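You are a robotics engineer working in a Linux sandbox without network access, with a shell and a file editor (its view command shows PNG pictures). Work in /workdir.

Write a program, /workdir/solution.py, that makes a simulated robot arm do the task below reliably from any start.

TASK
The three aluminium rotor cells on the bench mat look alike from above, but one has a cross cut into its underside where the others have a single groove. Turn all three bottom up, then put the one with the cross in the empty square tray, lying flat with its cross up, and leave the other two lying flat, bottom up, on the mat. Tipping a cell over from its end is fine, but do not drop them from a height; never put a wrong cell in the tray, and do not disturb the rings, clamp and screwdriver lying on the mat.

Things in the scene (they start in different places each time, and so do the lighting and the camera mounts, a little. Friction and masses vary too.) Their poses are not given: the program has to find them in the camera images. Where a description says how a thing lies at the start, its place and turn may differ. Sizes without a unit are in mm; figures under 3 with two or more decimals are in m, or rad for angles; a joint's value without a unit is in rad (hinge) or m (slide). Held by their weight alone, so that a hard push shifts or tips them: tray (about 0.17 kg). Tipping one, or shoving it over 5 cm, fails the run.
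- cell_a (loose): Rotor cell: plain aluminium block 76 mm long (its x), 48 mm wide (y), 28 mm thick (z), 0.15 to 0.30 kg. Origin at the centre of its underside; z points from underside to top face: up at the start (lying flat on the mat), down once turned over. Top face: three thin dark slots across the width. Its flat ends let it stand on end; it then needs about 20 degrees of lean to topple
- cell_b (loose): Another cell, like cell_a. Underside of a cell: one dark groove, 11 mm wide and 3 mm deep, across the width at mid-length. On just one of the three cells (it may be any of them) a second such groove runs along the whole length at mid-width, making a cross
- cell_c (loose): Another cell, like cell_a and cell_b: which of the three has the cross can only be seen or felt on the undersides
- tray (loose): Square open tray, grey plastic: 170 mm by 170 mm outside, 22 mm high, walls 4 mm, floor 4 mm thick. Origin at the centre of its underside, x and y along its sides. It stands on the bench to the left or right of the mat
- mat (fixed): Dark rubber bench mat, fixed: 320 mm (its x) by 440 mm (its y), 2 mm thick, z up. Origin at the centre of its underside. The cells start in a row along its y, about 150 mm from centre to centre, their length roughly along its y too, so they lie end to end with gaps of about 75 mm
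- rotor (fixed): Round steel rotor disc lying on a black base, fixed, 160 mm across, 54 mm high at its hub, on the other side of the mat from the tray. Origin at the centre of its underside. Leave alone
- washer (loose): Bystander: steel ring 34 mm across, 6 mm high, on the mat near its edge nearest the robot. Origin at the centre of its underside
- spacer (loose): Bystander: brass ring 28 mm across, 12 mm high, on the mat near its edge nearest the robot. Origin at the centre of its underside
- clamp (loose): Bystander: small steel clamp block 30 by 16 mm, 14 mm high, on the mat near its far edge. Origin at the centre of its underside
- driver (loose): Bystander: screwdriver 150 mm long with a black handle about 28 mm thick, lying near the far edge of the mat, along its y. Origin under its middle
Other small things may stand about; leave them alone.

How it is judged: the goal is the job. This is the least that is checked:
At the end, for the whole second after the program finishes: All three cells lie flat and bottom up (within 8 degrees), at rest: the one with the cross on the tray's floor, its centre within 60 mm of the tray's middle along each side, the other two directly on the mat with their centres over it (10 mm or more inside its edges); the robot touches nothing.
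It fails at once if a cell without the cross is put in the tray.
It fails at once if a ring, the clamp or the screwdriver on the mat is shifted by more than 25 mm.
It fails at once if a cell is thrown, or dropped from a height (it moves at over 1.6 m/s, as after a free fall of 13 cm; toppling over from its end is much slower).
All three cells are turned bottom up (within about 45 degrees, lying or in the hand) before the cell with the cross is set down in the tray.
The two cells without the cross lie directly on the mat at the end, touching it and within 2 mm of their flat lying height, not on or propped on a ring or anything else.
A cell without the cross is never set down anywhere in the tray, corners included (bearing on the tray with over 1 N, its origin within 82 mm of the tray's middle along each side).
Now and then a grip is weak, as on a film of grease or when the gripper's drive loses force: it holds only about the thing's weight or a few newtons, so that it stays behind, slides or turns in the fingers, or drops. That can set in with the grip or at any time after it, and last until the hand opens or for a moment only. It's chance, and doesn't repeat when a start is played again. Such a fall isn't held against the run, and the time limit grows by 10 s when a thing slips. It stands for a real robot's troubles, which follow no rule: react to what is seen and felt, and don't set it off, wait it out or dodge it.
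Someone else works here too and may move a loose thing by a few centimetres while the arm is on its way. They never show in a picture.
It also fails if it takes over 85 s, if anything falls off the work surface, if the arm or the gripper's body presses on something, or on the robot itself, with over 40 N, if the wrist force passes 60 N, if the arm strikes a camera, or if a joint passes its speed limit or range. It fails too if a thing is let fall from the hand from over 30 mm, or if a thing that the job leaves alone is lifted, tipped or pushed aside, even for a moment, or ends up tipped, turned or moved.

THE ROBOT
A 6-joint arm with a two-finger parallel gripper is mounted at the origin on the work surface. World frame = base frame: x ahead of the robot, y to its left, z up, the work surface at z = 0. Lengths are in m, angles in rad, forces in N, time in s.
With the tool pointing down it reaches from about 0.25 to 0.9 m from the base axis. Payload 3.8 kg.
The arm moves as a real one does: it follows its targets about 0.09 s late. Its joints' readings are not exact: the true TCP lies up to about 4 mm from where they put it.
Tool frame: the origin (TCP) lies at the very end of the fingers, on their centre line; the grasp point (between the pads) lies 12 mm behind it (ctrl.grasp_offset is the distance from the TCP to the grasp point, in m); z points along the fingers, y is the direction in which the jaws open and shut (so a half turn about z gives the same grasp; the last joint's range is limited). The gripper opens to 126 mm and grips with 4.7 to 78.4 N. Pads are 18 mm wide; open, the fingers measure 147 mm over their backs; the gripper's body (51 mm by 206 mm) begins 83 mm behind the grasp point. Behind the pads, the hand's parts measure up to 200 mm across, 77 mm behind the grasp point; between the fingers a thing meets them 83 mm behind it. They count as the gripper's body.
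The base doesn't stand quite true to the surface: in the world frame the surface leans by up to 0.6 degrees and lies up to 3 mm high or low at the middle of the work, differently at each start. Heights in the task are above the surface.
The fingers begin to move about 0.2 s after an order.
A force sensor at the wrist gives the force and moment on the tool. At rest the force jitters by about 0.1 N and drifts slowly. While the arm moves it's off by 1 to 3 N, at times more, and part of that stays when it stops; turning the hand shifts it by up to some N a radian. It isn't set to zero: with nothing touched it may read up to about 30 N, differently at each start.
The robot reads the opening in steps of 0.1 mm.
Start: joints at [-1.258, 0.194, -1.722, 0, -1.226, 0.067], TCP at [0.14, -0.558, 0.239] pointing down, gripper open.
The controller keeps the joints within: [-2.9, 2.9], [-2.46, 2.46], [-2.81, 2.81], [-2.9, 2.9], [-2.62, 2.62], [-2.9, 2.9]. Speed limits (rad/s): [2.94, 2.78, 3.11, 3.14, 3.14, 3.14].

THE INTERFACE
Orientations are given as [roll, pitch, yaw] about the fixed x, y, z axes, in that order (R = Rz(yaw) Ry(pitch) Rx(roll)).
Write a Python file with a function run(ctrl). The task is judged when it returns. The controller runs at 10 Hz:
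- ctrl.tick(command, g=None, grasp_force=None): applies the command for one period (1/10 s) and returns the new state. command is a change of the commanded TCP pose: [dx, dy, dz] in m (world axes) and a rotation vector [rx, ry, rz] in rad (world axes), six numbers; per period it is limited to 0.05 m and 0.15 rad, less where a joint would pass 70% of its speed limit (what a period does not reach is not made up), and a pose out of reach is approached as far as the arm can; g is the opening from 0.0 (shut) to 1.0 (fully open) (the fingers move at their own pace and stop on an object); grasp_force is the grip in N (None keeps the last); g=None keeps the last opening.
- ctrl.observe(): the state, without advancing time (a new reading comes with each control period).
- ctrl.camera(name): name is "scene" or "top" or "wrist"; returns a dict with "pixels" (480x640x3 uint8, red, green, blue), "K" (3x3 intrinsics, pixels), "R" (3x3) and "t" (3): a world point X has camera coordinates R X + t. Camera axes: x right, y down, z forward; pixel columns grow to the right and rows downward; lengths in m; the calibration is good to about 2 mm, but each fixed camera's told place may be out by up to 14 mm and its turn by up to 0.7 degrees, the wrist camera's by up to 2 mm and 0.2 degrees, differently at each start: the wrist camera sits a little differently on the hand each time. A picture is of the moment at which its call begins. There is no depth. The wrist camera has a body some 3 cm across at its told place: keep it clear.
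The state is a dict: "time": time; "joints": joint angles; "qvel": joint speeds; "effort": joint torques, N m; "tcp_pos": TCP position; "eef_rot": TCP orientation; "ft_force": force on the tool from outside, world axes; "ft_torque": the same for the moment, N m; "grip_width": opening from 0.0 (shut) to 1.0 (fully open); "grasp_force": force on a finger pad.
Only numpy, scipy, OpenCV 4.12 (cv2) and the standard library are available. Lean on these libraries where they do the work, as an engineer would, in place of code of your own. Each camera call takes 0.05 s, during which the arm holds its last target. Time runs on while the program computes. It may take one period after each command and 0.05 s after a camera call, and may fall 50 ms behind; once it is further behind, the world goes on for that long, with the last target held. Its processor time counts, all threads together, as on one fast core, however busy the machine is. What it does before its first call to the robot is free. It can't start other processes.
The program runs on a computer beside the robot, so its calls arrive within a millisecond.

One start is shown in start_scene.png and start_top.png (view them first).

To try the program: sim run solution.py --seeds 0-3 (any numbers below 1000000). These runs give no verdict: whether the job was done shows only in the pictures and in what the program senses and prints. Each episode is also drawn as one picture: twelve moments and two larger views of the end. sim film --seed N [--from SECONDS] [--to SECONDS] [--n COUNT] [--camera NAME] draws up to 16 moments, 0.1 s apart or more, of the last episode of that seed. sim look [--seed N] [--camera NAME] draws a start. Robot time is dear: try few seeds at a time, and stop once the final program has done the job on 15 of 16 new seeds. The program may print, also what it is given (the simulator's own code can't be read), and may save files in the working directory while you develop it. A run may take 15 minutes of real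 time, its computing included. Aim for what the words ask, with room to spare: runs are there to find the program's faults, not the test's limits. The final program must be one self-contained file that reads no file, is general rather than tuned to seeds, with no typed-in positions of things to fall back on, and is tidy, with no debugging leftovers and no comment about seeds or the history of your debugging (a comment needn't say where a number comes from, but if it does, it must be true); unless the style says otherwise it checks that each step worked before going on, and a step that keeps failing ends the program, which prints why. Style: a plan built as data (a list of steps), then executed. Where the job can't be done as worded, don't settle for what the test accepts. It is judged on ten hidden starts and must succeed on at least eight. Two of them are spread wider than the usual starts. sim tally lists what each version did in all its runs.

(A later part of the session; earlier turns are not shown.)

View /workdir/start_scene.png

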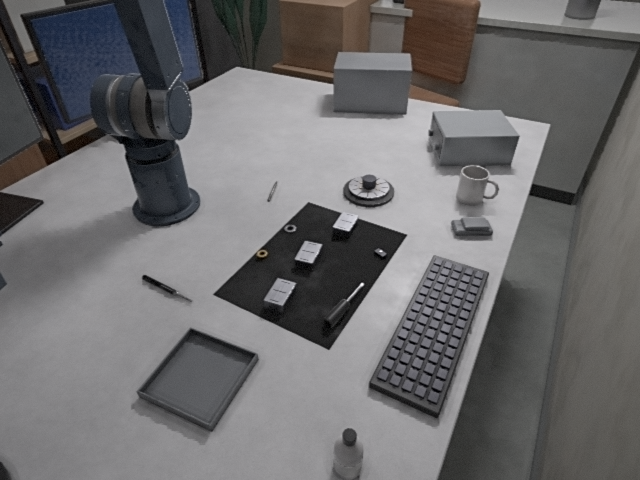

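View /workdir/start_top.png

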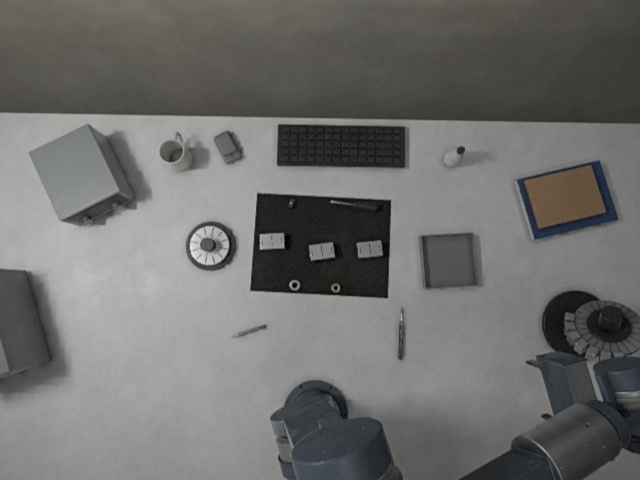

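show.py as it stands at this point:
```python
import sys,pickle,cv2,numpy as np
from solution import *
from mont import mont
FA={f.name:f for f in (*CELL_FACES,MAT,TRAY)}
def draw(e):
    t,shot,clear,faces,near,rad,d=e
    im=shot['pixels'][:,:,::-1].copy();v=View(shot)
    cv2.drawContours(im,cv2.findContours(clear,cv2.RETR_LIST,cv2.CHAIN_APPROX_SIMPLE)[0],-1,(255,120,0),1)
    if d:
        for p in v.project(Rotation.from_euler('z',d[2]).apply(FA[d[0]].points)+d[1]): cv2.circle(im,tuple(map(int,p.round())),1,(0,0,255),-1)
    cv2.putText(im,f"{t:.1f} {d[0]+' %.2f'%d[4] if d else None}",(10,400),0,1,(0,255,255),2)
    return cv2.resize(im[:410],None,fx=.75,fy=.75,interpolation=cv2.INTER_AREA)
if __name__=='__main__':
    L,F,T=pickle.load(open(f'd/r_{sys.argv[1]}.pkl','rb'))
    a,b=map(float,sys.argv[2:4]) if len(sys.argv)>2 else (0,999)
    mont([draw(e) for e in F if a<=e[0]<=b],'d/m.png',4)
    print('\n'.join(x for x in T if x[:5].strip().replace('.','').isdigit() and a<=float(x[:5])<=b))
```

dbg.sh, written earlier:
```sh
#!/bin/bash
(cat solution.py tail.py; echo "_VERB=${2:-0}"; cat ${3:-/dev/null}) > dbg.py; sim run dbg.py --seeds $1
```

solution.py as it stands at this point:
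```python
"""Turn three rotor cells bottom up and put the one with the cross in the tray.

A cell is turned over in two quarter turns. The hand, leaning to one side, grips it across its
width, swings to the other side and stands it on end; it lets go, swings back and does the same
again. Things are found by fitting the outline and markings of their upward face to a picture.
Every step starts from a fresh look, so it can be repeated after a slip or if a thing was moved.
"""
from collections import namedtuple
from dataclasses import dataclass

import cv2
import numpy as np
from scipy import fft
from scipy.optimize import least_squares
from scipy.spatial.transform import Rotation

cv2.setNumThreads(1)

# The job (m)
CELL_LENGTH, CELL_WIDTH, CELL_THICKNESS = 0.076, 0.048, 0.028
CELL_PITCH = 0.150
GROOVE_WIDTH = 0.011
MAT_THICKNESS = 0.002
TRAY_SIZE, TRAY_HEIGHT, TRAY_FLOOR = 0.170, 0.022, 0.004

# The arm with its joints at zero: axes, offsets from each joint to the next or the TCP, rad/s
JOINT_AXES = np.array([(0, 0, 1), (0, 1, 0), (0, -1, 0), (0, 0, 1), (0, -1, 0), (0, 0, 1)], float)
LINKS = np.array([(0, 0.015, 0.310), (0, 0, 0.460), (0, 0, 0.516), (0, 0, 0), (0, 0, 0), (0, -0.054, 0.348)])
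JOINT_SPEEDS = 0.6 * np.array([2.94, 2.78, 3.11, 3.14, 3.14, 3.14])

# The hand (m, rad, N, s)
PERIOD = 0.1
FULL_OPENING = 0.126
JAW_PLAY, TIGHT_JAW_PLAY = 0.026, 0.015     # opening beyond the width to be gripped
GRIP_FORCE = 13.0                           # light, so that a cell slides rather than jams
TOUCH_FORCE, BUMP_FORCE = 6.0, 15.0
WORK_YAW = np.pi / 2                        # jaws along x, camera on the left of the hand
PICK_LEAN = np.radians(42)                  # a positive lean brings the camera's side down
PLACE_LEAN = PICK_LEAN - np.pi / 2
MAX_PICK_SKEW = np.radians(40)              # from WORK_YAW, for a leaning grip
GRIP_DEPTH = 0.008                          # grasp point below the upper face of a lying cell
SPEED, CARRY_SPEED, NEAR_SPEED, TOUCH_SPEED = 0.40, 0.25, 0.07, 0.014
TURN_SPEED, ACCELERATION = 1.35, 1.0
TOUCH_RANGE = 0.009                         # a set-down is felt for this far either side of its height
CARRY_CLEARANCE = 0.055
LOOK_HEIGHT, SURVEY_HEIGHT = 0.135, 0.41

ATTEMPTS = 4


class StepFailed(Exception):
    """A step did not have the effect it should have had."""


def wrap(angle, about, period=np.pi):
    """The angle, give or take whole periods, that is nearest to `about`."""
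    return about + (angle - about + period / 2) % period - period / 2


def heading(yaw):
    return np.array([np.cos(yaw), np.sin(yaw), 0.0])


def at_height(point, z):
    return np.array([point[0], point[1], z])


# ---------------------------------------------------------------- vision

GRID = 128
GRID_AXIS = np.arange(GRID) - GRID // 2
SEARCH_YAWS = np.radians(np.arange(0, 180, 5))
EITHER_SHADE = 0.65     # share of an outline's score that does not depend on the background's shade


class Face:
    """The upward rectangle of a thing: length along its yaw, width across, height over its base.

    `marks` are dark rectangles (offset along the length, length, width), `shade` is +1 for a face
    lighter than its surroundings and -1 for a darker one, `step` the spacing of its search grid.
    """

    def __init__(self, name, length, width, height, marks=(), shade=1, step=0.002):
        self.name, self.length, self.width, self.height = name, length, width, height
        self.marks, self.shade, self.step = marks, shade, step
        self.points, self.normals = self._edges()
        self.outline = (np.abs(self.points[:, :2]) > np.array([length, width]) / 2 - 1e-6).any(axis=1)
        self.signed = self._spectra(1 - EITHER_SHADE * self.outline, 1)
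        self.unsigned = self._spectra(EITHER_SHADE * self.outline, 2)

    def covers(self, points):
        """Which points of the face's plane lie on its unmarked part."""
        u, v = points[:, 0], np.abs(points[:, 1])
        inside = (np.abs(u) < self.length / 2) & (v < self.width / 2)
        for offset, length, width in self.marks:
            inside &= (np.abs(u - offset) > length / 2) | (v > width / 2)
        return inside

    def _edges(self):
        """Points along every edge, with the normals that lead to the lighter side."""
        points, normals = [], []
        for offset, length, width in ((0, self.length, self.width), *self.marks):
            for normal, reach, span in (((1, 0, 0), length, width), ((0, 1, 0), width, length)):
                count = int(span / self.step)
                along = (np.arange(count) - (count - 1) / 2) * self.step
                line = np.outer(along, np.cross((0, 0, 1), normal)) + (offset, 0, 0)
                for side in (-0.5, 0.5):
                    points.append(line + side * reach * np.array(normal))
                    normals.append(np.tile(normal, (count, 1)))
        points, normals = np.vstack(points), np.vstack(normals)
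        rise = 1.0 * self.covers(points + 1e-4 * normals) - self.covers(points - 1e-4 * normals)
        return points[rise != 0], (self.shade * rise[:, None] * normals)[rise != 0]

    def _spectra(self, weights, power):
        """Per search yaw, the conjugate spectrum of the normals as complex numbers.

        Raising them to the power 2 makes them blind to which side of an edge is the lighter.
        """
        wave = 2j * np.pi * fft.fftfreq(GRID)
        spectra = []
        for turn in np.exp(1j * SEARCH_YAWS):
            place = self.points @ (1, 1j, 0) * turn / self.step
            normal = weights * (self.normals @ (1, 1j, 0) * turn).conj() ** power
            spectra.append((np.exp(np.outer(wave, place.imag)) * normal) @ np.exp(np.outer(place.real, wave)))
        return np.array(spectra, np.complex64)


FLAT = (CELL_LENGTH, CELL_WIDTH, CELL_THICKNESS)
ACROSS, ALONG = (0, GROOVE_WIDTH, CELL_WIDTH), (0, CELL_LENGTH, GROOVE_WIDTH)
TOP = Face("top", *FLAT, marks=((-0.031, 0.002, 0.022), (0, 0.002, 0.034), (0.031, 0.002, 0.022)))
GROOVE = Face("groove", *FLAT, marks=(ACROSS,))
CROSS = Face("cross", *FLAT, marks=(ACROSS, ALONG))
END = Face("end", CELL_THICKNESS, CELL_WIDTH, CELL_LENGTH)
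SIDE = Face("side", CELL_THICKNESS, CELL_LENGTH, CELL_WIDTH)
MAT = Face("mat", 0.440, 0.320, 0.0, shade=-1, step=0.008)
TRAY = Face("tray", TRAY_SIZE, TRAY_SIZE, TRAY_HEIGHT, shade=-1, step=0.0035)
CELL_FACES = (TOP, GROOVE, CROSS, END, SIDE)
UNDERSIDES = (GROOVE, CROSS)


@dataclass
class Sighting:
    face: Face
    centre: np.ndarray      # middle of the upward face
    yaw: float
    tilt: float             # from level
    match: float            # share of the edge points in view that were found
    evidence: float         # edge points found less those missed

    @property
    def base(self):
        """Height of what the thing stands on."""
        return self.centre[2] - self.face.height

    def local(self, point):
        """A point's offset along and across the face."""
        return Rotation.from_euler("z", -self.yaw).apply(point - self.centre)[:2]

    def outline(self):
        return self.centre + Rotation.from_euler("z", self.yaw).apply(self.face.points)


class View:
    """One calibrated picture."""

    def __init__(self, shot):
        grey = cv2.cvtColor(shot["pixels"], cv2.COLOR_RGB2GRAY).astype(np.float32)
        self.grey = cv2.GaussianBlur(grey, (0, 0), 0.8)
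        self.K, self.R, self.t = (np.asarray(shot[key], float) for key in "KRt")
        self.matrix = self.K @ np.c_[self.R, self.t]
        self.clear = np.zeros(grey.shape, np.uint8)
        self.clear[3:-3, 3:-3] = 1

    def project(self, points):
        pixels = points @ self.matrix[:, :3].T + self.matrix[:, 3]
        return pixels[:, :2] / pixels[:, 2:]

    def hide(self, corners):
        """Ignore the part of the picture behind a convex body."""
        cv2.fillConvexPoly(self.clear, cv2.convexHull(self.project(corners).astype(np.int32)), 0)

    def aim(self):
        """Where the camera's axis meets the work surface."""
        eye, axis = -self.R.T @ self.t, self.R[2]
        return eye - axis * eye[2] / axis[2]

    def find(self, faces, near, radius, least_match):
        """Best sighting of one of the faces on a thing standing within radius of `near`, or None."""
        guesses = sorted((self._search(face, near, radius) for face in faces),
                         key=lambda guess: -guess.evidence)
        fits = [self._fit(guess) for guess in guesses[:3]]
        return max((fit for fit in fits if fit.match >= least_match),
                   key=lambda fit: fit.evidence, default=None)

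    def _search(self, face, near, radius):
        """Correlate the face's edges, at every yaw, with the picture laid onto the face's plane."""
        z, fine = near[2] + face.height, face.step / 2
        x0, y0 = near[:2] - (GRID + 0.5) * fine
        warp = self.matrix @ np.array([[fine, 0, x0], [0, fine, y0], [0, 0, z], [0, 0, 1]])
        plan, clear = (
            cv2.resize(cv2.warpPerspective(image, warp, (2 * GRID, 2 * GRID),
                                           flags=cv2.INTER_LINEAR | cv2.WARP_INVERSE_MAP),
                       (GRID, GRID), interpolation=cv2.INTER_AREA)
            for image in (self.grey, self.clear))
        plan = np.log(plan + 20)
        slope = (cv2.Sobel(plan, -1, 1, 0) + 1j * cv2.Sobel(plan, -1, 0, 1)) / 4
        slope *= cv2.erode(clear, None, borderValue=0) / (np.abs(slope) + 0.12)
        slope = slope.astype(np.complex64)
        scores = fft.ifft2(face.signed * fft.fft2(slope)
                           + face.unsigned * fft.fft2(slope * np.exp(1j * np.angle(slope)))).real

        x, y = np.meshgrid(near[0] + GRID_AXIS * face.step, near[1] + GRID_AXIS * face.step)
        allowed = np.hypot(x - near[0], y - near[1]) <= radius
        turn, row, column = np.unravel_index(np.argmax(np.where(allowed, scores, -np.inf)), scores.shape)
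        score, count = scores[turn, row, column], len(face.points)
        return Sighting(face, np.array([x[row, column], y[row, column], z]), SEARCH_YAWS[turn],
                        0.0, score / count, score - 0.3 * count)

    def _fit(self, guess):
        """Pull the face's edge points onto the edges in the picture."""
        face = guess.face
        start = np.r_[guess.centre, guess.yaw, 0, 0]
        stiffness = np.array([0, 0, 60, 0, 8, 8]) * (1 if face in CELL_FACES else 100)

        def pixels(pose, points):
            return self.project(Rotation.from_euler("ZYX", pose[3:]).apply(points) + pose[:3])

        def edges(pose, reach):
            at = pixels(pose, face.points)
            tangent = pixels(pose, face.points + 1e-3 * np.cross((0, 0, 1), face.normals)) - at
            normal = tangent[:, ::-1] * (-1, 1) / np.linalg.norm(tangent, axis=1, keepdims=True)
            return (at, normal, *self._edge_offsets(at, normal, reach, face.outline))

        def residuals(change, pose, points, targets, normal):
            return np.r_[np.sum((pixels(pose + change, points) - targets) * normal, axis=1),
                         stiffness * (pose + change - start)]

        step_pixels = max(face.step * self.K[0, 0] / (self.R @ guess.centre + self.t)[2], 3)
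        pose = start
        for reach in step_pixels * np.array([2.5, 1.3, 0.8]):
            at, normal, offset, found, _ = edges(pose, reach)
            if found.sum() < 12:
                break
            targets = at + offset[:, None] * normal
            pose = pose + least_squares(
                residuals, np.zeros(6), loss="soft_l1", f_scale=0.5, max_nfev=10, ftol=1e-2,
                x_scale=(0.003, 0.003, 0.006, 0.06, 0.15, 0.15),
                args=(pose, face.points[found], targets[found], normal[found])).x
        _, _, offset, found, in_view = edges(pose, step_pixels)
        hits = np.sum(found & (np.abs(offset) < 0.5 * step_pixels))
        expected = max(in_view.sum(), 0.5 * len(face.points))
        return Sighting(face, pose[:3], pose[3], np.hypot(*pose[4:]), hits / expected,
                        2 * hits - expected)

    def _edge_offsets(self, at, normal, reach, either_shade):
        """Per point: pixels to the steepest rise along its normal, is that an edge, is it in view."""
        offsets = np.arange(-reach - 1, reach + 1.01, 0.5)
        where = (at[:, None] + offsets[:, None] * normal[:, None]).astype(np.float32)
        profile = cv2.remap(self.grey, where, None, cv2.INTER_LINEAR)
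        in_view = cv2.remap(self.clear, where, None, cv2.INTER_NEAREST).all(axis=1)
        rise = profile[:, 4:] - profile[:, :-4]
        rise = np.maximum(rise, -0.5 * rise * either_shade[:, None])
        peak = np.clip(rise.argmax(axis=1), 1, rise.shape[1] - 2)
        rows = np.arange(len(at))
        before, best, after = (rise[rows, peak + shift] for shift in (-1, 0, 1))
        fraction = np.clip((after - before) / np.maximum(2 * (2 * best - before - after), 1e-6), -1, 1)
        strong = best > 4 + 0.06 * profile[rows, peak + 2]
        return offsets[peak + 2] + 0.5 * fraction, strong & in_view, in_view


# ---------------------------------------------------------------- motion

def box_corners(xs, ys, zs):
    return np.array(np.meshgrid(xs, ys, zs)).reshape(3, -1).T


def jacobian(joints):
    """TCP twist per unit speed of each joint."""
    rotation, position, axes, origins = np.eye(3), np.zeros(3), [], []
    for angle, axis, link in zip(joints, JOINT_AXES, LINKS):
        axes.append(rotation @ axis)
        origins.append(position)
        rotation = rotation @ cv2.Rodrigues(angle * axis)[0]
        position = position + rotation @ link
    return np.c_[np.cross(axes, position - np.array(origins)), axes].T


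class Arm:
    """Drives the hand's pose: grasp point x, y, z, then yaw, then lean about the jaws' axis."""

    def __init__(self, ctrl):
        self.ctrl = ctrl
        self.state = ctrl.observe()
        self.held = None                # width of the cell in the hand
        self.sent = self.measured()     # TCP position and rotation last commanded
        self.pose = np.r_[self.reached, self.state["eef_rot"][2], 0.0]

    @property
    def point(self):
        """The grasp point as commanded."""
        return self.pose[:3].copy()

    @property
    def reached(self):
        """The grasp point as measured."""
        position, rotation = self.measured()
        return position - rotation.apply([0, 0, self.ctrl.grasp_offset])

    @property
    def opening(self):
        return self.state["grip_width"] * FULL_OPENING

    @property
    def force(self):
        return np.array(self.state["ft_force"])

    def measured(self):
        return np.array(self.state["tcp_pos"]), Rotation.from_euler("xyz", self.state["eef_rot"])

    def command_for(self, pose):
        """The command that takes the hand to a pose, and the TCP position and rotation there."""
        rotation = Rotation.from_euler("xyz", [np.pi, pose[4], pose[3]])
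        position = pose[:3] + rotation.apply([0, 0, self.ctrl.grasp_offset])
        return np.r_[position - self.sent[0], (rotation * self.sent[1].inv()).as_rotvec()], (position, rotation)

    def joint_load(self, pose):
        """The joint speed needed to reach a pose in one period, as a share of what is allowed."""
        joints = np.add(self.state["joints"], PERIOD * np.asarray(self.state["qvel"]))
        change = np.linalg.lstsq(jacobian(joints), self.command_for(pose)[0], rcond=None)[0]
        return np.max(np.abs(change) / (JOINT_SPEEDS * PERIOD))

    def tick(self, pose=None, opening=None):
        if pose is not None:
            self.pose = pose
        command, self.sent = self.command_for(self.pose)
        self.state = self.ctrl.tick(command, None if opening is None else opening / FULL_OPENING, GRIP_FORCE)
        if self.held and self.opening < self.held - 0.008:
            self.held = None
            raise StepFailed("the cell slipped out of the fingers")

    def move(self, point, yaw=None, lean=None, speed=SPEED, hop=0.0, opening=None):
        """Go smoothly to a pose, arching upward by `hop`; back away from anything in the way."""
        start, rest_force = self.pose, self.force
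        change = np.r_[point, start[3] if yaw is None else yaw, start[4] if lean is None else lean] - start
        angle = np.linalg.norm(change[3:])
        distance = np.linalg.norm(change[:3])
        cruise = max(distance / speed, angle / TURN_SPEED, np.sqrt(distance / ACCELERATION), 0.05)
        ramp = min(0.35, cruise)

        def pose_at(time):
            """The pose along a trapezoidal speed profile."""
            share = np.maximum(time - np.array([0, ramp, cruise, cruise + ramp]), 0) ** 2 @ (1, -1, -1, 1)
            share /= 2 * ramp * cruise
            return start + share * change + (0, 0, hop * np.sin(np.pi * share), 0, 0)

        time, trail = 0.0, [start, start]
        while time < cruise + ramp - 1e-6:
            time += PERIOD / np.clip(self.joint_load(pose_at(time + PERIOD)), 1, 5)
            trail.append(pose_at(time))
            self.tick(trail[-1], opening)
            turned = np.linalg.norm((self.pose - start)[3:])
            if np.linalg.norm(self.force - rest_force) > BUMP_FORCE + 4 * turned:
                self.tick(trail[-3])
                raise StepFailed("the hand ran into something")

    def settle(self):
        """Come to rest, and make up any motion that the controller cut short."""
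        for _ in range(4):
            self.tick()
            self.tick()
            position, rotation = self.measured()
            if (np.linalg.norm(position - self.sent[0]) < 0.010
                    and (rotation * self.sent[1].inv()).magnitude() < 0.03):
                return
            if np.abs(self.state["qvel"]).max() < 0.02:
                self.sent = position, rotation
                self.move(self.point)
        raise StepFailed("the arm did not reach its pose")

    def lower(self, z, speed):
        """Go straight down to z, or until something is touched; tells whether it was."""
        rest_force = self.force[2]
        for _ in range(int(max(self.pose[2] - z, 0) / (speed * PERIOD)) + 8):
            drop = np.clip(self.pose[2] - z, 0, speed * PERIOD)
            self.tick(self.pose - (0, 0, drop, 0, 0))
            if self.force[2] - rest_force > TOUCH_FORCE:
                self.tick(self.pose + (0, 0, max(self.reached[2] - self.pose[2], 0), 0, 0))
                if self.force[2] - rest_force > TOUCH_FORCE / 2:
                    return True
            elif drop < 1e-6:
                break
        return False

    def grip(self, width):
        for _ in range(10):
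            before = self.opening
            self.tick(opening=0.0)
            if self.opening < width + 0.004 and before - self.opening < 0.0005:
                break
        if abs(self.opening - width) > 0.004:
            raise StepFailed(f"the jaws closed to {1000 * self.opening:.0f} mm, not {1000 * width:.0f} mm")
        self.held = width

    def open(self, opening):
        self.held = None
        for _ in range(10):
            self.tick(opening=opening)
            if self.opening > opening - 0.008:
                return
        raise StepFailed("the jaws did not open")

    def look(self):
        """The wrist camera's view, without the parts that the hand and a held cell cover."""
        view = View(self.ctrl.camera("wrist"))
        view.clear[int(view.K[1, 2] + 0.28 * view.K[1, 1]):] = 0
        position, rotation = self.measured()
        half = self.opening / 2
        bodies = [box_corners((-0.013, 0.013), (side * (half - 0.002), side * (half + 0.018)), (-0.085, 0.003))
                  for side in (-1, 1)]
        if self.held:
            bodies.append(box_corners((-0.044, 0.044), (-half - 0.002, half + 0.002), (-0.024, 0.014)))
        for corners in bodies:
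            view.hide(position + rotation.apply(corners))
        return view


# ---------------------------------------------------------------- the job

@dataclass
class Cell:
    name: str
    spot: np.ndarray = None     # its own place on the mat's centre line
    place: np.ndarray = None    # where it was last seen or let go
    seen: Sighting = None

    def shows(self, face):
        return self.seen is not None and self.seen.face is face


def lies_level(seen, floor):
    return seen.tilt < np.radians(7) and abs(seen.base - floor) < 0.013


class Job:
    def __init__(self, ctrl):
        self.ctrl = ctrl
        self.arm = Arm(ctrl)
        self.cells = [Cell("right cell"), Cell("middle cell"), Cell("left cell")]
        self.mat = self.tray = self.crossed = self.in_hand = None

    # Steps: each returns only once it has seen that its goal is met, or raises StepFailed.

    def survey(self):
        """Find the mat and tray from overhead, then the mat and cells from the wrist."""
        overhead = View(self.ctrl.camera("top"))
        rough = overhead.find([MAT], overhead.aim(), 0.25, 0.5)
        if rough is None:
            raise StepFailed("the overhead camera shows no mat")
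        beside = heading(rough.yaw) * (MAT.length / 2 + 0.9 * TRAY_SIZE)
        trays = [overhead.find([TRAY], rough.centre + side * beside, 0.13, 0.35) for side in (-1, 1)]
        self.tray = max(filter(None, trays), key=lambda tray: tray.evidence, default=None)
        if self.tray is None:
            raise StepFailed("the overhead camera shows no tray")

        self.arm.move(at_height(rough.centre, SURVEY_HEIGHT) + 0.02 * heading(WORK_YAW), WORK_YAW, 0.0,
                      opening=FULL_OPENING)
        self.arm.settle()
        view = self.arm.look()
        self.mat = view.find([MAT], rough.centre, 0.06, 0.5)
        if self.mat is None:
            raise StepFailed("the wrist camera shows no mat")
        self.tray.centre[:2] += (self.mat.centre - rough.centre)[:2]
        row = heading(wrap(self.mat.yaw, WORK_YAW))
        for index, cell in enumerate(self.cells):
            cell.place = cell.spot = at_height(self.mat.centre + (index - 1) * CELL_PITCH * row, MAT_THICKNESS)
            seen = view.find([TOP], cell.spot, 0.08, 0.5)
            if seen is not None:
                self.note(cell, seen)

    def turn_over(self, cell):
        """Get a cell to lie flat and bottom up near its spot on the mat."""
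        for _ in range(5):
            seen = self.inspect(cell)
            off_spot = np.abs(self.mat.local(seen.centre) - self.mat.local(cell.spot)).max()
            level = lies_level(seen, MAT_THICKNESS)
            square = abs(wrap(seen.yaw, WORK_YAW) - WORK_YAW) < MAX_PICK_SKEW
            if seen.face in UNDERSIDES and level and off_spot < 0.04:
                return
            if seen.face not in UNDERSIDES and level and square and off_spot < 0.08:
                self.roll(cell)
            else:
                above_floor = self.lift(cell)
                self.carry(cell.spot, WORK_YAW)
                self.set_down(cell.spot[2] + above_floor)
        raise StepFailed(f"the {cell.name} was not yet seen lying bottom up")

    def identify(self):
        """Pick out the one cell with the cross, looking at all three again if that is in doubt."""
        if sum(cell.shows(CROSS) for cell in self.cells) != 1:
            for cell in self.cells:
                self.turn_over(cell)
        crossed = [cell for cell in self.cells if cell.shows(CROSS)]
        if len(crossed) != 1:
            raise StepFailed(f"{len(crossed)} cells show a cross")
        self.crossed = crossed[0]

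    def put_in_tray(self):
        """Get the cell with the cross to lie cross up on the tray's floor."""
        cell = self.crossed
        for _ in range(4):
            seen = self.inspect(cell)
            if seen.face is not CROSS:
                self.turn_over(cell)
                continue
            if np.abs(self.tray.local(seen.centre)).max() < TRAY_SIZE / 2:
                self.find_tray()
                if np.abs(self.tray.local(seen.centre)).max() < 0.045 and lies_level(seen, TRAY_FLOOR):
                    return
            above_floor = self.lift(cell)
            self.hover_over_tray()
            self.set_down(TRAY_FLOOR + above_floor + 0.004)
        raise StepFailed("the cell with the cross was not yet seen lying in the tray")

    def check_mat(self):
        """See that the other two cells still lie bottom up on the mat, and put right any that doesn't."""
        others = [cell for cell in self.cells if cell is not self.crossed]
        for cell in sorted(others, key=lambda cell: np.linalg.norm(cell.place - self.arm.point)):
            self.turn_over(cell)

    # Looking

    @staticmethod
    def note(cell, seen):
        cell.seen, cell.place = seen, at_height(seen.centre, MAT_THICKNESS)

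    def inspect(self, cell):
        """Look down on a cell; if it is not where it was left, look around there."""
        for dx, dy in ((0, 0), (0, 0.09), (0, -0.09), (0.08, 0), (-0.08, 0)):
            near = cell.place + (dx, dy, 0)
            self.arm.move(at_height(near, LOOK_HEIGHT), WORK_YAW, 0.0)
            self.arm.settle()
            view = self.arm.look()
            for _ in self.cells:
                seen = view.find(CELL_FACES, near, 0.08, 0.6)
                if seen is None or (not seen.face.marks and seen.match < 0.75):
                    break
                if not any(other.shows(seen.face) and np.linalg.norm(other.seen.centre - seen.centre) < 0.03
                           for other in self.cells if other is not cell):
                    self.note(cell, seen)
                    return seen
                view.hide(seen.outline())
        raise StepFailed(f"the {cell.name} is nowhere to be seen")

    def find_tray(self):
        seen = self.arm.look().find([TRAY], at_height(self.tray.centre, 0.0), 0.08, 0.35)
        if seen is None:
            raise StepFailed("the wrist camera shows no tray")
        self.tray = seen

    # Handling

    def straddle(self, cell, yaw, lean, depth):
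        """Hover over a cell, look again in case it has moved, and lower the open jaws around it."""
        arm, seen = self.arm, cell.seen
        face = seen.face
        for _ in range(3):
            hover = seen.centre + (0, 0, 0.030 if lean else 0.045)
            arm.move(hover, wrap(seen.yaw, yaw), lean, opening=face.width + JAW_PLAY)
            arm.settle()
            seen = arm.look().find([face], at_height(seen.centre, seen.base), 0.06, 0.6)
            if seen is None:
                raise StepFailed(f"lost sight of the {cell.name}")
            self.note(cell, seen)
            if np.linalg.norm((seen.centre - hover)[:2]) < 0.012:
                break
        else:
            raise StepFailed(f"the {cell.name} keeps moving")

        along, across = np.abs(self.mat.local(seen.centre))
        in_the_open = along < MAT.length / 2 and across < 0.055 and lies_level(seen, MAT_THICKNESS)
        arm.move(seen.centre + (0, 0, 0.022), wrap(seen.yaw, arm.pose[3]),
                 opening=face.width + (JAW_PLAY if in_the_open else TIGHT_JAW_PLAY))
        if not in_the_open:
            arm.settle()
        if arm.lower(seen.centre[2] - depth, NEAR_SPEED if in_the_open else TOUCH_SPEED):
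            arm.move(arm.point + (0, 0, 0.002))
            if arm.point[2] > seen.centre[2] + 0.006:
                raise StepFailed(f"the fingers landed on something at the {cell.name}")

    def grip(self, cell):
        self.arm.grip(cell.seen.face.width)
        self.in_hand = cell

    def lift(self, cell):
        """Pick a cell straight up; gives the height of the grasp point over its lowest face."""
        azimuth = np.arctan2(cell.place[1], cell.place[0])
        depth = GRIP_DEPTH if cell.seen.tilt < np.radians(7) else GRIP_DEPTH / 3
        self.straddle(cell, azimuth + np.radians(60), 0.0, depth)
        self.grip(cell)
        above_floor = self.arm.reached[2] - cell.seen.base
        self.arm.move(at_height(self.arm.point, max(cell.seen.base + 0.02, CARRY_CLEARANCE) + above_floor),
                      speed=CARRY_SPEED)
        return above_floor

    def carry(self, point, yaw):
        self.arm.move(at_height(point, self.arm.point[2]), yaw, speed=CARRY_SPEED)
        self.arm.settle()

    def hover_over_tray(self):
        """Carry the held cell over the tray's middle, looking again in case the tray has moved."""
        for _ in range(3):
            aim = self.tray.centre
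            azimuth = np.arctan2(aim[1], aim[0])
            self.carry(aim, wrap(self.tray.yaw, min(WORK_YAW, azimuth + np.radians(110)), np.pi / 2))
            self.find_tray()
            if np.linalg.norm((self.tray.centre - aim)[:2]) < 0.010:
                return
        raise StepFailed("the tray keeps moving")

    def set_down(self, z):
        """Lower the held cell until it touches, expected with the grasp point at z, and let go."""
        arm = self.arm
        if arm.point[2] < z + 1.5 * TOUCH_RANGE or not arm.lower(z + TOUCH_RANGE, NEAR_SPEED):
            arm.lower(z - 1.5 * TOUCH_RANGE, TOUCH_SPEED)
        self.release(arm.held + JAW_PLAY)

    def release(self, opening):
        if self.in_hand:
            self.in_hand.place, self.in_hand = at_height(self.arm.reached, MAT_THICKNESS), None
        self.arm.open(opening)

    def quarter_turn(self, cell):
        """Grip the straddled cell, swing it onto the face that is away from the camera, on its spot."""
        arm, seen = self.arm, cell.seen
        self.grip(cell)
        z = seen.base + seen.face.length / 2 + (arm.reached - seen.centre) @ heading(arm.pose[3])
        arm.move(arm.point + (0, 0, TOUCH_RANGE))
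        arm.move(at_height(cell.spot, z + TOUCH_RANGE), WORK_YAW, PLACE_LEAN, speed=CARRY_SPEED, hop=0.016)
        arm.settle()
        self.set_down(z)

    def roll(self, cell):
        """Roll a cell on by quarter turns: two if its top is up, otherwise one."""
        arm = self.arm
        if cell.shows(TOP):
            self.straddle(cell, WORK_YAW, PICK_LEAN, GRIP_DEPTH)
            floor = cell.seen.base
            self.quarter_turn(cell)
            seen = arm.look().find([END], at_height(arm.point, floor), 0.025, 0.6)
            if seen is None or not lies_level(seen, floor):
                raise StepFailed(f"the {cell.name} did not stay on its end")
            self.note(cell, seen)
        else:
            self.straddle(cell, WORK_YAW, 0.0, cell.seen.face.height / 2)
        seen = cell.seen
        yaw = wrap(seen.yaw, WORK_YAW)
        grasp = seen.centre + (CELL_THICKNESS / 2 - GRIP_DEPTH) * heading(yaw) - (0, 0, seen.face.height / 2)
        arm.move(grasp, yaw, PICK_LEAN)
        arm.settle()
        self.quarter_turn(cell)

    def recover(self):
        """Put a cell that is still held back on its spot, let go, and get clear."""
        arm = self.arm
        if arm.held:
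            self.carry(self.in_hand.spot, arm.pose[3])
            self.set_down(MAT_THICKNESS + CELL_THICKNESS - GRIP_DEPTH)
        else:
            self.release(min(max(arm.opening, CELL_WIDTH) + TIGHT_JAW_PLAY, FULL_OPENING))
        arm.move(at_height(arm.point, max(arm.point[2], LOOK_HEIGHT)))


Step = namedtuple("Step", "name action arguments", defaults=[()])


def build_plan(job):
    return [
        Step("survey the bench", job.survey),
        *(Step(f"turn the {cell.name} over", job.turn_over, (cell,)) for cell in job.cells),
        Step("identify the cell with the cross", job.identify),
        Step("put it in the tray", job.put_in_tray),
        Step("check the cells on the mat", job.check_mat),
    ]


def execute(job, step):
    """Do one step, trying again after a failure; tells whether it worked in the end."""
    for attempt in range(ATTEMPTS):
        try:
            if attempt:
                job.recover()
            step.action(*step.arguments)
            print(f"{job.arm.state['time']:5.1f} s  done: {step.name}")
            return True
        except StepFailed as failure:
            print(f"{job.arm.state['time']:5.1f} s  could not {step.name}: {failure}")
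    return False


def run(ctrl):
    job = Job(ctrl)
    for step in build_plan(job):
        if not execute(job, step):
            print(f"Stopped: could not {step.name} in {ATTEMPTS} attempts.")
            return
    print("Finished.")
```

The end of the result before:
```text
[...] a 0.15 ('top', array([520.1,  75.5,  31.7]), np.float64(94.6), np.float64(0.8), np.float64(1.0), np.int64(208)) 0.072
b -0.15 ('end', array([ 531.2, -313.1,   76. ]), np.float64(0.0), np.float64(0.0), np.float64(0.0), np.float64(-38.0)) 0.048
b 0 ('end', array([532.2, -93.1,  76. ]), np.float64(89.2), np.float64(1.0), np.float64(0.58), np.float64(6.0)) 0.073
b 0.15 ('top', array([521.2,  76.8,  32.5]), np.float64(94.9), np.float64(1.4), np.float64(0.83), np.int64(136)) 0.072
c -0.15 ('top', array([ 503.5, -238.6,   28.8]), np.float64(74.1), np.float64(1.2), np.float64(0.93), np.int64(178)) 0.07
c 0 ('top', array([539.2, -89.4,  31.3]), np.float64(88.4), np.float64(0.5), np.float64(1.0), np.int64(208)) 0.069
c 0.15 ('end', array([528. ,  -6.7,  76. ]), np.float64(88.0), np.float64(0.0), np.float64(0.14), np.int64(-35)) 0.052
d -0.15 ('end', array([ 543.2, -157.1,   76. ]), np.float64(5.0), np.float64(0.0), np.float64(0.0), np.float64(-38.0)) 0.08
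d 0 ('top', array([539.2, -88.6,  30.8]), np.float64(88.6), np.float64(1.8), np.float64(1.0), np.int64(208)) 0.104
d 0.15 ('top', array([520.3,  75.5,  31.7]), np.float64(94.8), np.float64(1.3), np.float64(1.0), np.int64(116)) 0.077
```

```bash
cd /workdir; for s in $(seq 13 30); do sim look --seed $s --camera top >/dev/null; done; cat > off2.py <<'E'
from show import *
import glob
log,pics=pickle.load(open('d/probe.pkl','rb'))
c=dict(pics[1][2]);o=[]
for i in range(1,31):
    c['pixels']=cv2.imread(f'pics/look_{i}.png')[:,:,::-1].copy()
    v=View(c);m=v.find([MAT],v.aim(),.25,0)
    T=[v.find([TRAY],m.centre+sd*heading(m.yaw)*(.22+.153),.13,0) for sd in(-1,1)]
    G=[v._search(TRAY,m.centre+sd*heading(m.yaw)*(.22+.153),.13) for sd in(-1,1)]
    t=max(T,key=lambda t:t.evidence)
    print(i,m.centre.round(3),round(np.degrees(m.yaw)),round(m.match,2),[round(float(t.match),2) for t in T],[round(float(t.match),2) for t in G],m.local(t.centre).round(3))
    o.append(draw((i,c,v.clear,0,0,0,('tray',t.centre,t.yaw,0,t.match)))[70:260,80:400])
mont(o,'d/m.png',6)
E
python3 off2.py
```

View /workdir/d/m.png

```text
1 [ 0.554 -0.032 -0.015] 95 1.0 [0.21, 0.77] [0.25, 0.63] [ 0.338 -0.018]
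2 [ 0.472 -0.086 -0.015] 85 1.0 [0.2, 0.52] [0.24, 0.59] [0.385 0.05 ]
3 [ 0.485 -0.12  -0.009] 89 1.0 [0.09, 0.5] [0.25, 0.58] [ 0.38  -0.022]
4 [ 0.56 -0.02 -0.02] 85 1.0 [0.1, 0.77] [0.24, 0.65] [0.379 0.03 ]
5 [ 0.519  0.05  -0.001] 88 1.0 [0.76, 0.05] [0.65, 0.25] [-0.409  0.051]
6 [ 0.538  0.001 -0.   ] 88 1.0 [0.91, 0.19] [0.6, 0.23] [-0.366 -0.03 ]
7 [ 0.485 -0.015 -0.   ] 85 1.0 [0.19, 0.85] [0.27, 0.65] [0.355 0.015]
8 [ 0.452  0.007 -0.002] 90 1.0 [0.9, 0.06] [0.65, 0.25] [-0.409 -0.005]
9 [ 0.601  0.016 -0.016] 93 1.0 [0.74, 0.08] [0.61, 0.24] [-0.36   0.032]
10 [ 0.557  0.072 -0.009] 84 1.0 [0.23, 0.52] [0.23, 0.6] [0.403 0.064]
11 [ 0.452  0.035 -0.02 ] 85 1.0 [0.84, 0.18] [0.61, 0.23] [-0.368 -0.009]
12 [ 0.503  0.128 -0.   ] 86 1.0 [0.09, 0.81] [0.21, 0.6] [ 0.364 -0.008]
13 [ 0.568 -0.013 -0.006] 88 1.0 [0.01, 0.76] [0.23, 0.59] [0.368 0.017]
14 [ 0.556 -0.016 -0.   ] 91 1.0 [0.76, 0.19] [0.67, 0.26] [-0.365  0.05 ]
15 [ 0.511 -0.061 -0.011] 84 1.0 [0.86, 0.0] [0.6, 0.22] [-0.406 -0.007]
16 [ 0.483 -0.099 -0.009] 89 0.99 [0.08, 0.93] [0.22, 0.61] [0.4   0.066]
17 [ 0.467 -0.092 -0.   ] 87 1.0 [0.62, 0.07] [0.62, 0.21] [-0.37   0.047]
18 [ 0.56   0.038 -0.012] 84 1.0 [0.77, 0.03] [0.64, 0.24] [-0.389 -0.055]
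19 [ 0.448 -0.078 -0.011] 85 1.0 [0.78, 0.07] [0.7, 0.24] [-0.394 -0.001]
20 [ 0.53  -0.029 -0.007] 90 1.0 [0.94, 0.03] [0.64, 0.27] [-0.385  0.014]
21 [ 0.47  -0.021 -0.   ] 87 1.0 [0.76, 0.1] [0.62, 0.24] [-0.371 -0.003]
22 [ 0.553 -0.048  0.   ] 91 1.0 [0.91, 0.19] [0.65, 0.24] [-0.352  0.022]
23 [ 0.504  0.053 -0.015] 84 1.0 [0.0, 0.58] [0.23, 0.58] [0.369 0.04 ]
24 [ 0.582 -0.072 -0.003] 88 1.0 [0.2, 0.51] [0.24, 0.57] [ 0.388 -0.009]
25 [ 0.49  -0.09  -0.017] 90 1.0 [0.09, 0.46] [0.23, 0.52] [0.407 0.045]
26 [ 0.575  0.048 -0.013] 90 1.0 [0.98, 0.21] [0.68, 0.24] [-0.361  0.003]
27 [ 0.542 -0.044 -0.012] 86 1.0 [0.02, 0.76] [0.25, 0.56] [0.402 0.056]
28 [ 0.495  0.008 -0.014] 84 1.0 [0.13, 0.56] [0.25, 0.57] [0.367 0.065]
29 [ 0.538 -0.119  0.   ] 88 1.0 [0.13, 0.36] [0.28, 0.58] [0.365 0.053]
30 [ 0.527  0.005 -0.   ] 92 1.0 [0.74, 0.2] [0.56, 0.23] [-0.364 -0.013]
```

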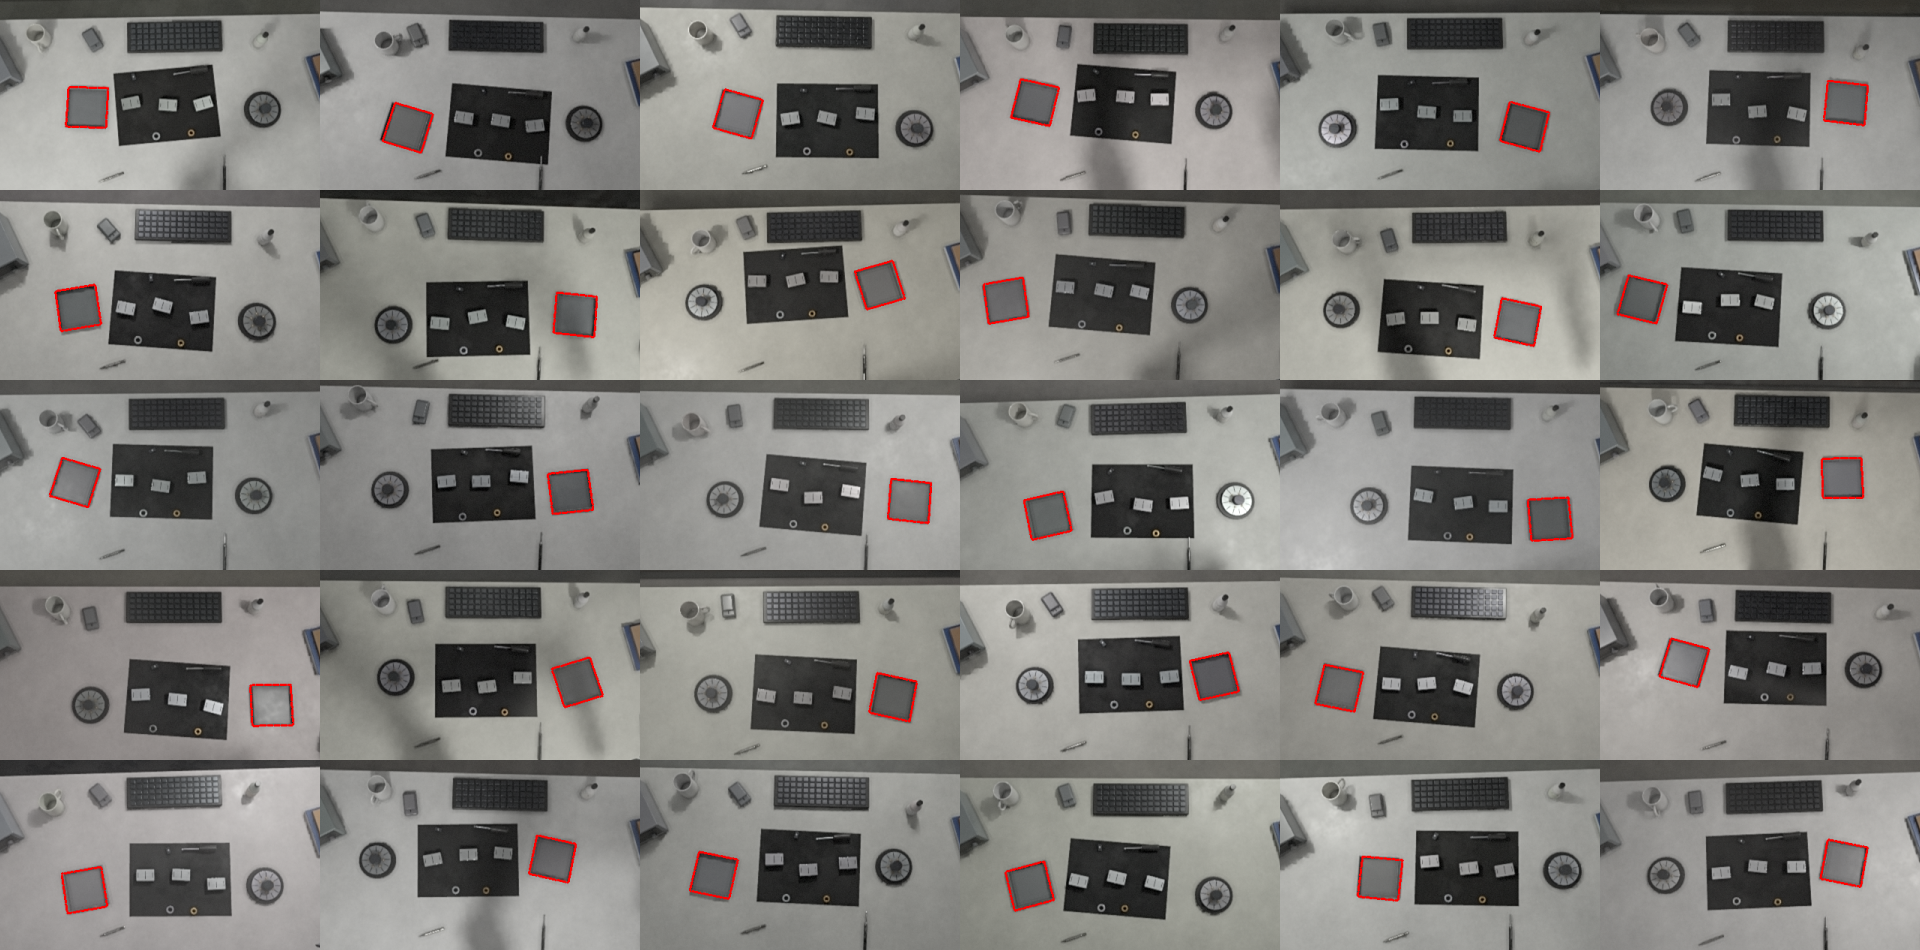

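```bash
cd /workdir; python3 - <<'E'
s=open('solution.py').read()
def rep(a,b):
    global s
    assert s.count(a)==1,a
    s=s.replace(a,b)
s=s.replace('_search(','search(')
rep('''        trays = [overhead.find([TRAY], rough.centre + side * beside, 0.13, 0.35) for side in (-1, 1)]
        self.tray = max(filter(None, trays), key=lambda tray: tray.evidence, default=None)
        if self.tray is None:
''','''        self.tray = max((overhead.search(TRAY, rough.centre + side * beside, 0.13) for side in (-1, 1)),
                        key=lambda tray: tray.match)
        if self.tray.match < 0.35:
''')
open('solution.py','w').write(s)
E
sed -i 's/_search(/search(/' off1.py off2.py; ./dbg.sh 1-3 1
```

```text
seed 1: ran (55.97 s, 0.12 s of it while the program computed)
  peaks (forces smoothed over 0.04 s; joint_speed as a share of its limit): {'wrist_N': 30.36, 'joint_speed': 0.65}
  printed:
    log 7ceccde3 j6 [-2.49  0.06]
      0.1 see mat [538.7  -7.   -1.8] yaw 94.2 tilt 0.0 m 1.00
      2.8 see mat [543.1 -27.1  -1.7] yaw 94.4 tilt 0.0 m 1.00
      2.8 see top [ 543.1 -184.5   24.6] yaw 105.7 tilt 1.3 m 1.00
      2.8 see top [538.7 -33.4  22.3] yaw 85.5 tilt 1.7 m 1.00
      2.9 see top [549.8 125.9  25.1] yaw 100.4 tilt 3.2 m 1.00
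      2.8 s  done: survey the bench
      4.3 see top [ 542.9 -182.4   25. ] yaw 105.6 tilt 2.6 m 1.00
      5.5 see top [ 544.  -184.6   27.6] yaw 105.5 tilt 0.7 m 0.96
      9.9 lower to 23.4 touched True at 36.7 maxF 23.9
     10.4 see end [ 552.9 -171.5   74.5] yaw 91.2 tilt 1.1 m 1.00
     15.3 lower to 5.0 touched True at 25.4 maxF 26.2
     17.0 see groove [ 551.8 -174.5   28.2] yaw 90.3 tilt 0.5 m 1.00
     16.9 s  done: turn the right cell over
     18.1 see top [539.1 -32.9  23.1] yaw 85.6 tilt 2.1 m 1.00
     19.2 see top [539.9 -33.9  27.6] yaw 85.6 tilt 1.0 m 1.00
     23.5 lower to 23.6 touched True at 36.8 maxF 26.7
     24.0 see end [541.8 -22.1  74.9] yaw 90.6 tilt 1.0 m 1.00
     29.0 lower to 4.9 touched True at 23.1 maxF 25.8
     30.6 see groove [540.  -27.8  28.4] yaw 91.1 tilt 0.5 m 1.00
     30.6 s  done: turn the middle cell over
     31.7 see top [550.9 124.5  24.3] yaw 100.4 tilt 2.2 m 1.00
     32.9 see top [552.1 123.   27.3] yaw 100.3 tilt 0.5 m 0.95
     36.8 lower to 22.9 touched True at 41.6 maxF 18.6
     37.3 see end [529.8 125.6  77.3] yaw 89.7 tilt 5.9 m 0.90
     42.4 lower to 8.6 touched True at 24.6 maxF 14.9
     44.0 see cross [529.2 123.1  28.6] yaw 90.9 tilt 0.5 m 1.00
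     44.0 s  done: turn the left cell over
     44.0 s  done: identify the cell with the cross
     44.4 see cross [529.2 123.1  28.5] yaw 91.0 tilt 0.3 m 1.00
     45.1 see cross [529.3 123.1  28.1] yaw 91.0 tilt 0.1 m 1.00
     48.6 see tray [537.2 315.4  22. ] yaw 87.1 tilt 0.0 m 0.53
     50.7 lower to 14.5 touched True at 21.7 maxF 31.9
     52.0 see cross [532.  313.5  29.7] yaw 85.1 tilt 0.9 m 1.00
     52.1 see tray [540.4 314.3  31.6] yaw -2.6 tilt 0.1 m 0.78
     52.0 s  done: put it in the tray
     53.6 see groove [539.9 -27.8  28.5] yaw 91.1 tilt 0.3 m 1.00
     54.7 see groove [ 551.8 -174.5   28.3] yaw 90.2 tilt 0.3 m 1.00
     54.6 s  done: check the cells on the mat
    Finished.
seed 2: ran (57.32 s, 0.12 s of it while the program computed)
  peaks (forces smoothed over 0.04 s; joint_speed as a share of its limit): {'wrist_N': 27.68, 'joint_speed': 0.63}; upsets: ['tray was moved 19 mm at 48.3 s']
  printed:
    log 0da1e870 j6 [-2.62  0.06]
      0.1 see mat [477.6 -86.1   0. ] yaw 86.1 tilt 0.0 m 1.00
      2.8 see mat [461.7 -88.3  -2. ] yaw 86.4 tilt 0.2 m 1.00
      2.8 see top [ 453.5 -237.1   25.3] yaw 97.6 tilt 0.6 m 1.00
      2.8 see top [472.9 -91.1  24.6] yaw 82.0 tilt 2.1 m 1.00
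      2.9 see top [481.6  64.4  26.5] yaw 82.6 tilt 3.7 m 1.00
      2.8 s  done: survey the bench
      4.3 see top [ 453.3 -236.8   23. ] yaw 97.8 tilt 2.1 m 1.00
      5.5 see top [ 453.9 -239.6   25.5] yaw 97.7 tilt 0.2 m 0.95
     10.1 lower to 21.5 touched True at 33.9 maxF 23.6
     10.5 see end [ 451.9 -232.2   70.8] yaw 91.4 tilt 2.1 m 1.00
     15.5 lower to 0.6 touched True at 21.6 maxF 18.8
     17.2 see groove [ 451.3 -241.1   27.1] yaw 90.5 tilt 0.3 m 1.00
     17.1 s  done: turn the right cell over
     18.3 see top [472.8 -91.7  23.6] yaw 82.0 tilt 1.9 m 1.00
     19.5 see top [472.9 -94.   26.7] yaw 82.1 tilt 0.4 m 1.00
     23.9 lower to 22.4 touched True at 34.5 maxF 25.3
     24.4 see end [461.1 -82.3  71.9] yaw 91.2 tilt 1.7 m 1.00
     29.3 lower to 3.0 touched True at 25.3 maxF 11.7
     30.9 see groove [460.2 -92.6  28.5] yaw 90.0 tilt 0.2 m 1.00
     30.9 s  done: turn the middle cell over
     32.0 see top [482.   62.8  24.9] yaw 82.7 tilt 1.5 m 1.00
     33.2 see top [482.3  61.1  28. ] yaw 82.8 tilt 0.5 m 0.99
     37.6 lower to 23.9 touched True at 36.5 maxF 27.2
     38.1 see end [470.4  67.2  73.3] yaw 91.0 tilt 0.9 m 0.92
     43.1 lower to 4.6 touched True at 23.9 maxF 27.8
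     44.7 see cross [470.   59.8  28.4] yaw 90.1 tilt 0.4 m 1.00
     44.7 s  done: turn the left cell over
     44.7 s  done: identify the cell with the cross
     45.1 see cross [470.   59.9  28.9] yaw 90.1 tilt 0.8 m 1.00
     45.8 see cross [470.1  59.8  28.3] yaw 90.1 tilt 0.5 m 0.99
     49.5 see tray [456.5 299.4  20.7] yaw 74.8 tilt 0.0 m 0.94
     50.0 see tray [456.5 299.6  20.7] yaw 74.8 tilt 0.0 m 0.89
     51.9 lower to 14.2 touched True at 23.5 maxF 29.8
     53.3 see cross [457.5 298.8  29.6] yaw 74.7 tilt 1.6 m 1.00
     53.3 see tray [456.7 299.2  21.1] yaw 75.0 tilt 0.1 m 0.86
     53.2 s  done: put it in the tray
     55.0 see groove [460.2 -92.9  27.8] yaw 90.1 tilt 0.3 m 1.00
     56.0 see groove [ 451.3 -241.2   26.6] yaw 90.5 tilt 0.5 m 1.00
     56.0 s  done: check the cells on the mat
    Finished.
seed 3: ran (59.0 s, 0.1 s of it while the program computed)
  peaks (forces smoothed over 0.04 s; joint_speed as a share of its limit): {'wrist_N': 26.11, 'joint_speed': 0.63}; upsets: ['tray was moved 25 mm at 31.5 s']
  printed:
    log a13d75b5 j6 [-2.61  0.06]
      0.1 see mat [ 463.  -103.4   -0. ] yaw 90.8 tilt 0.0 m 1.00
      2.8 see mat [457.7 -90.5  -1.9] yaw 91.1 tilt 0.0 m 1.00
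      2.8 see top [ 488.8 -248.3   27. ] yaw 85.7 tilt 1.0 m 1.00
      2.9 see top [466.3 -88.   23.6] yaw 78.9 tilt 3.6 m 1.00
      2.9 see top [460.   67.5  28.8] yaw 100.2 tilt 1.5 m 1.00
      2.8 s  done: survey the bench
      4.3 see top [ 489.3 -248.3   24.5] yaw 85.8 tilt 1.1 m 1.00
      5.5 see top [ 489.8 -249.2   25.6] yaw 85.7 tilt 0.3 m 1.00
      9.8 lower to 21.8 touched True at 37.1 maxF 17.3
     10.2 see end [ 459.1 -235.3   74.2] yaw 90.0 tilt 0.7 m 1.00
     15.5 lower to 5.3 touched True at 20.9 maxF 14.1
     17.1 see groove [ 458.4 -239.    26.6] yaw 90.1 tilt 0.3 m 1.00
     17.1 s  done: turn the right cell over
     18.2 see top [467.1 -88.5  22.7] yaw 78.9 tilt 1.7 m 1.00
     19.4 see top [467.7 -89.9  25.1] yaw 79.1 tilt 0.6 m 1.00
     23.8 lower to 20.8 touched True at 35.0 maxF 24.2
     24.2 see end [456.5 -84.6  72.9] yaw 90.4 tilt 2.0 m 0.93
     29.3 lower to 3.8 touched True at 23.0 maxF 13.4
     30.9 see cross [454.9 -90.4  26.7] yaw 90.1 tilt 0.8 m 1.00
     30.9 s  done: turn the middle cell over
     32.0 see top [461.5  66.8  25.7] yaw 100.3 tilt 0.4 m 1.00
     33.2 see top [462.3  65.6  26.3] yaw 100.4 tilt 0.7 m 0.98
     37.5 lower to 21.9 touched True at 36.1 maxF 25.0
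     37.9 see end [453.8  65.1  74.9] yaw 90.1 tilt 1.2 m 0.94
     43.2 lower to 6.2 touched True at 22.2 maxF 24.1
     44.9 see groove [453.1  60.5  27.2] yaw 90.0 tilt 0.2 m 1.00
     44.8 s  done: turn the left cell over
     44.8 s  done: identify the cell with the cross
     45.9 see cross [454.9 -90.4  26.7] yaw 90.1 tilt 0.8 m 1.00
     46.8 see cross [455.1 -90.5  26.3] yaw 90.2 tilt 0.8 m 1.00
     51.0 see tray [467.6 315.8  14.3] yaw 78.6 tilt 0.0 m 0.98
     51.5 see tray [469.6 315.2   8.9] yaw 78.6 tilt 0.0 m 0.99
     53.6 lower to 14.3 touched True at 21.0 maxF 27.3
     55.0 see cross [467.2 315.   28.1] yaw 78.5 tilt 1.5 m 1.00
     55.0 see tray [466.1 314.9  19. ] yaw 78.5 tilt 0.0 m 0.94
     55.0 s  done: put it in the tray
     56.3 see groove [453.1  60.5  27.1] yaw 90.1 tilt 0.6 m 1.00
     57.6 see groove [ 458.2 -239.    26.2] yaw 90.1 tilt 0.2 m 1.00
     57.6 s  done: check the cells on the mat
    Finished.
seed 1 drawn, picture: /workdir/pics/film_6_1.png
seed 2 drawn, picture: /workdir/pics/film_6_2.png
seed 3 drawn, picture: /workdir/pics/film_6_3.png
3 run
```

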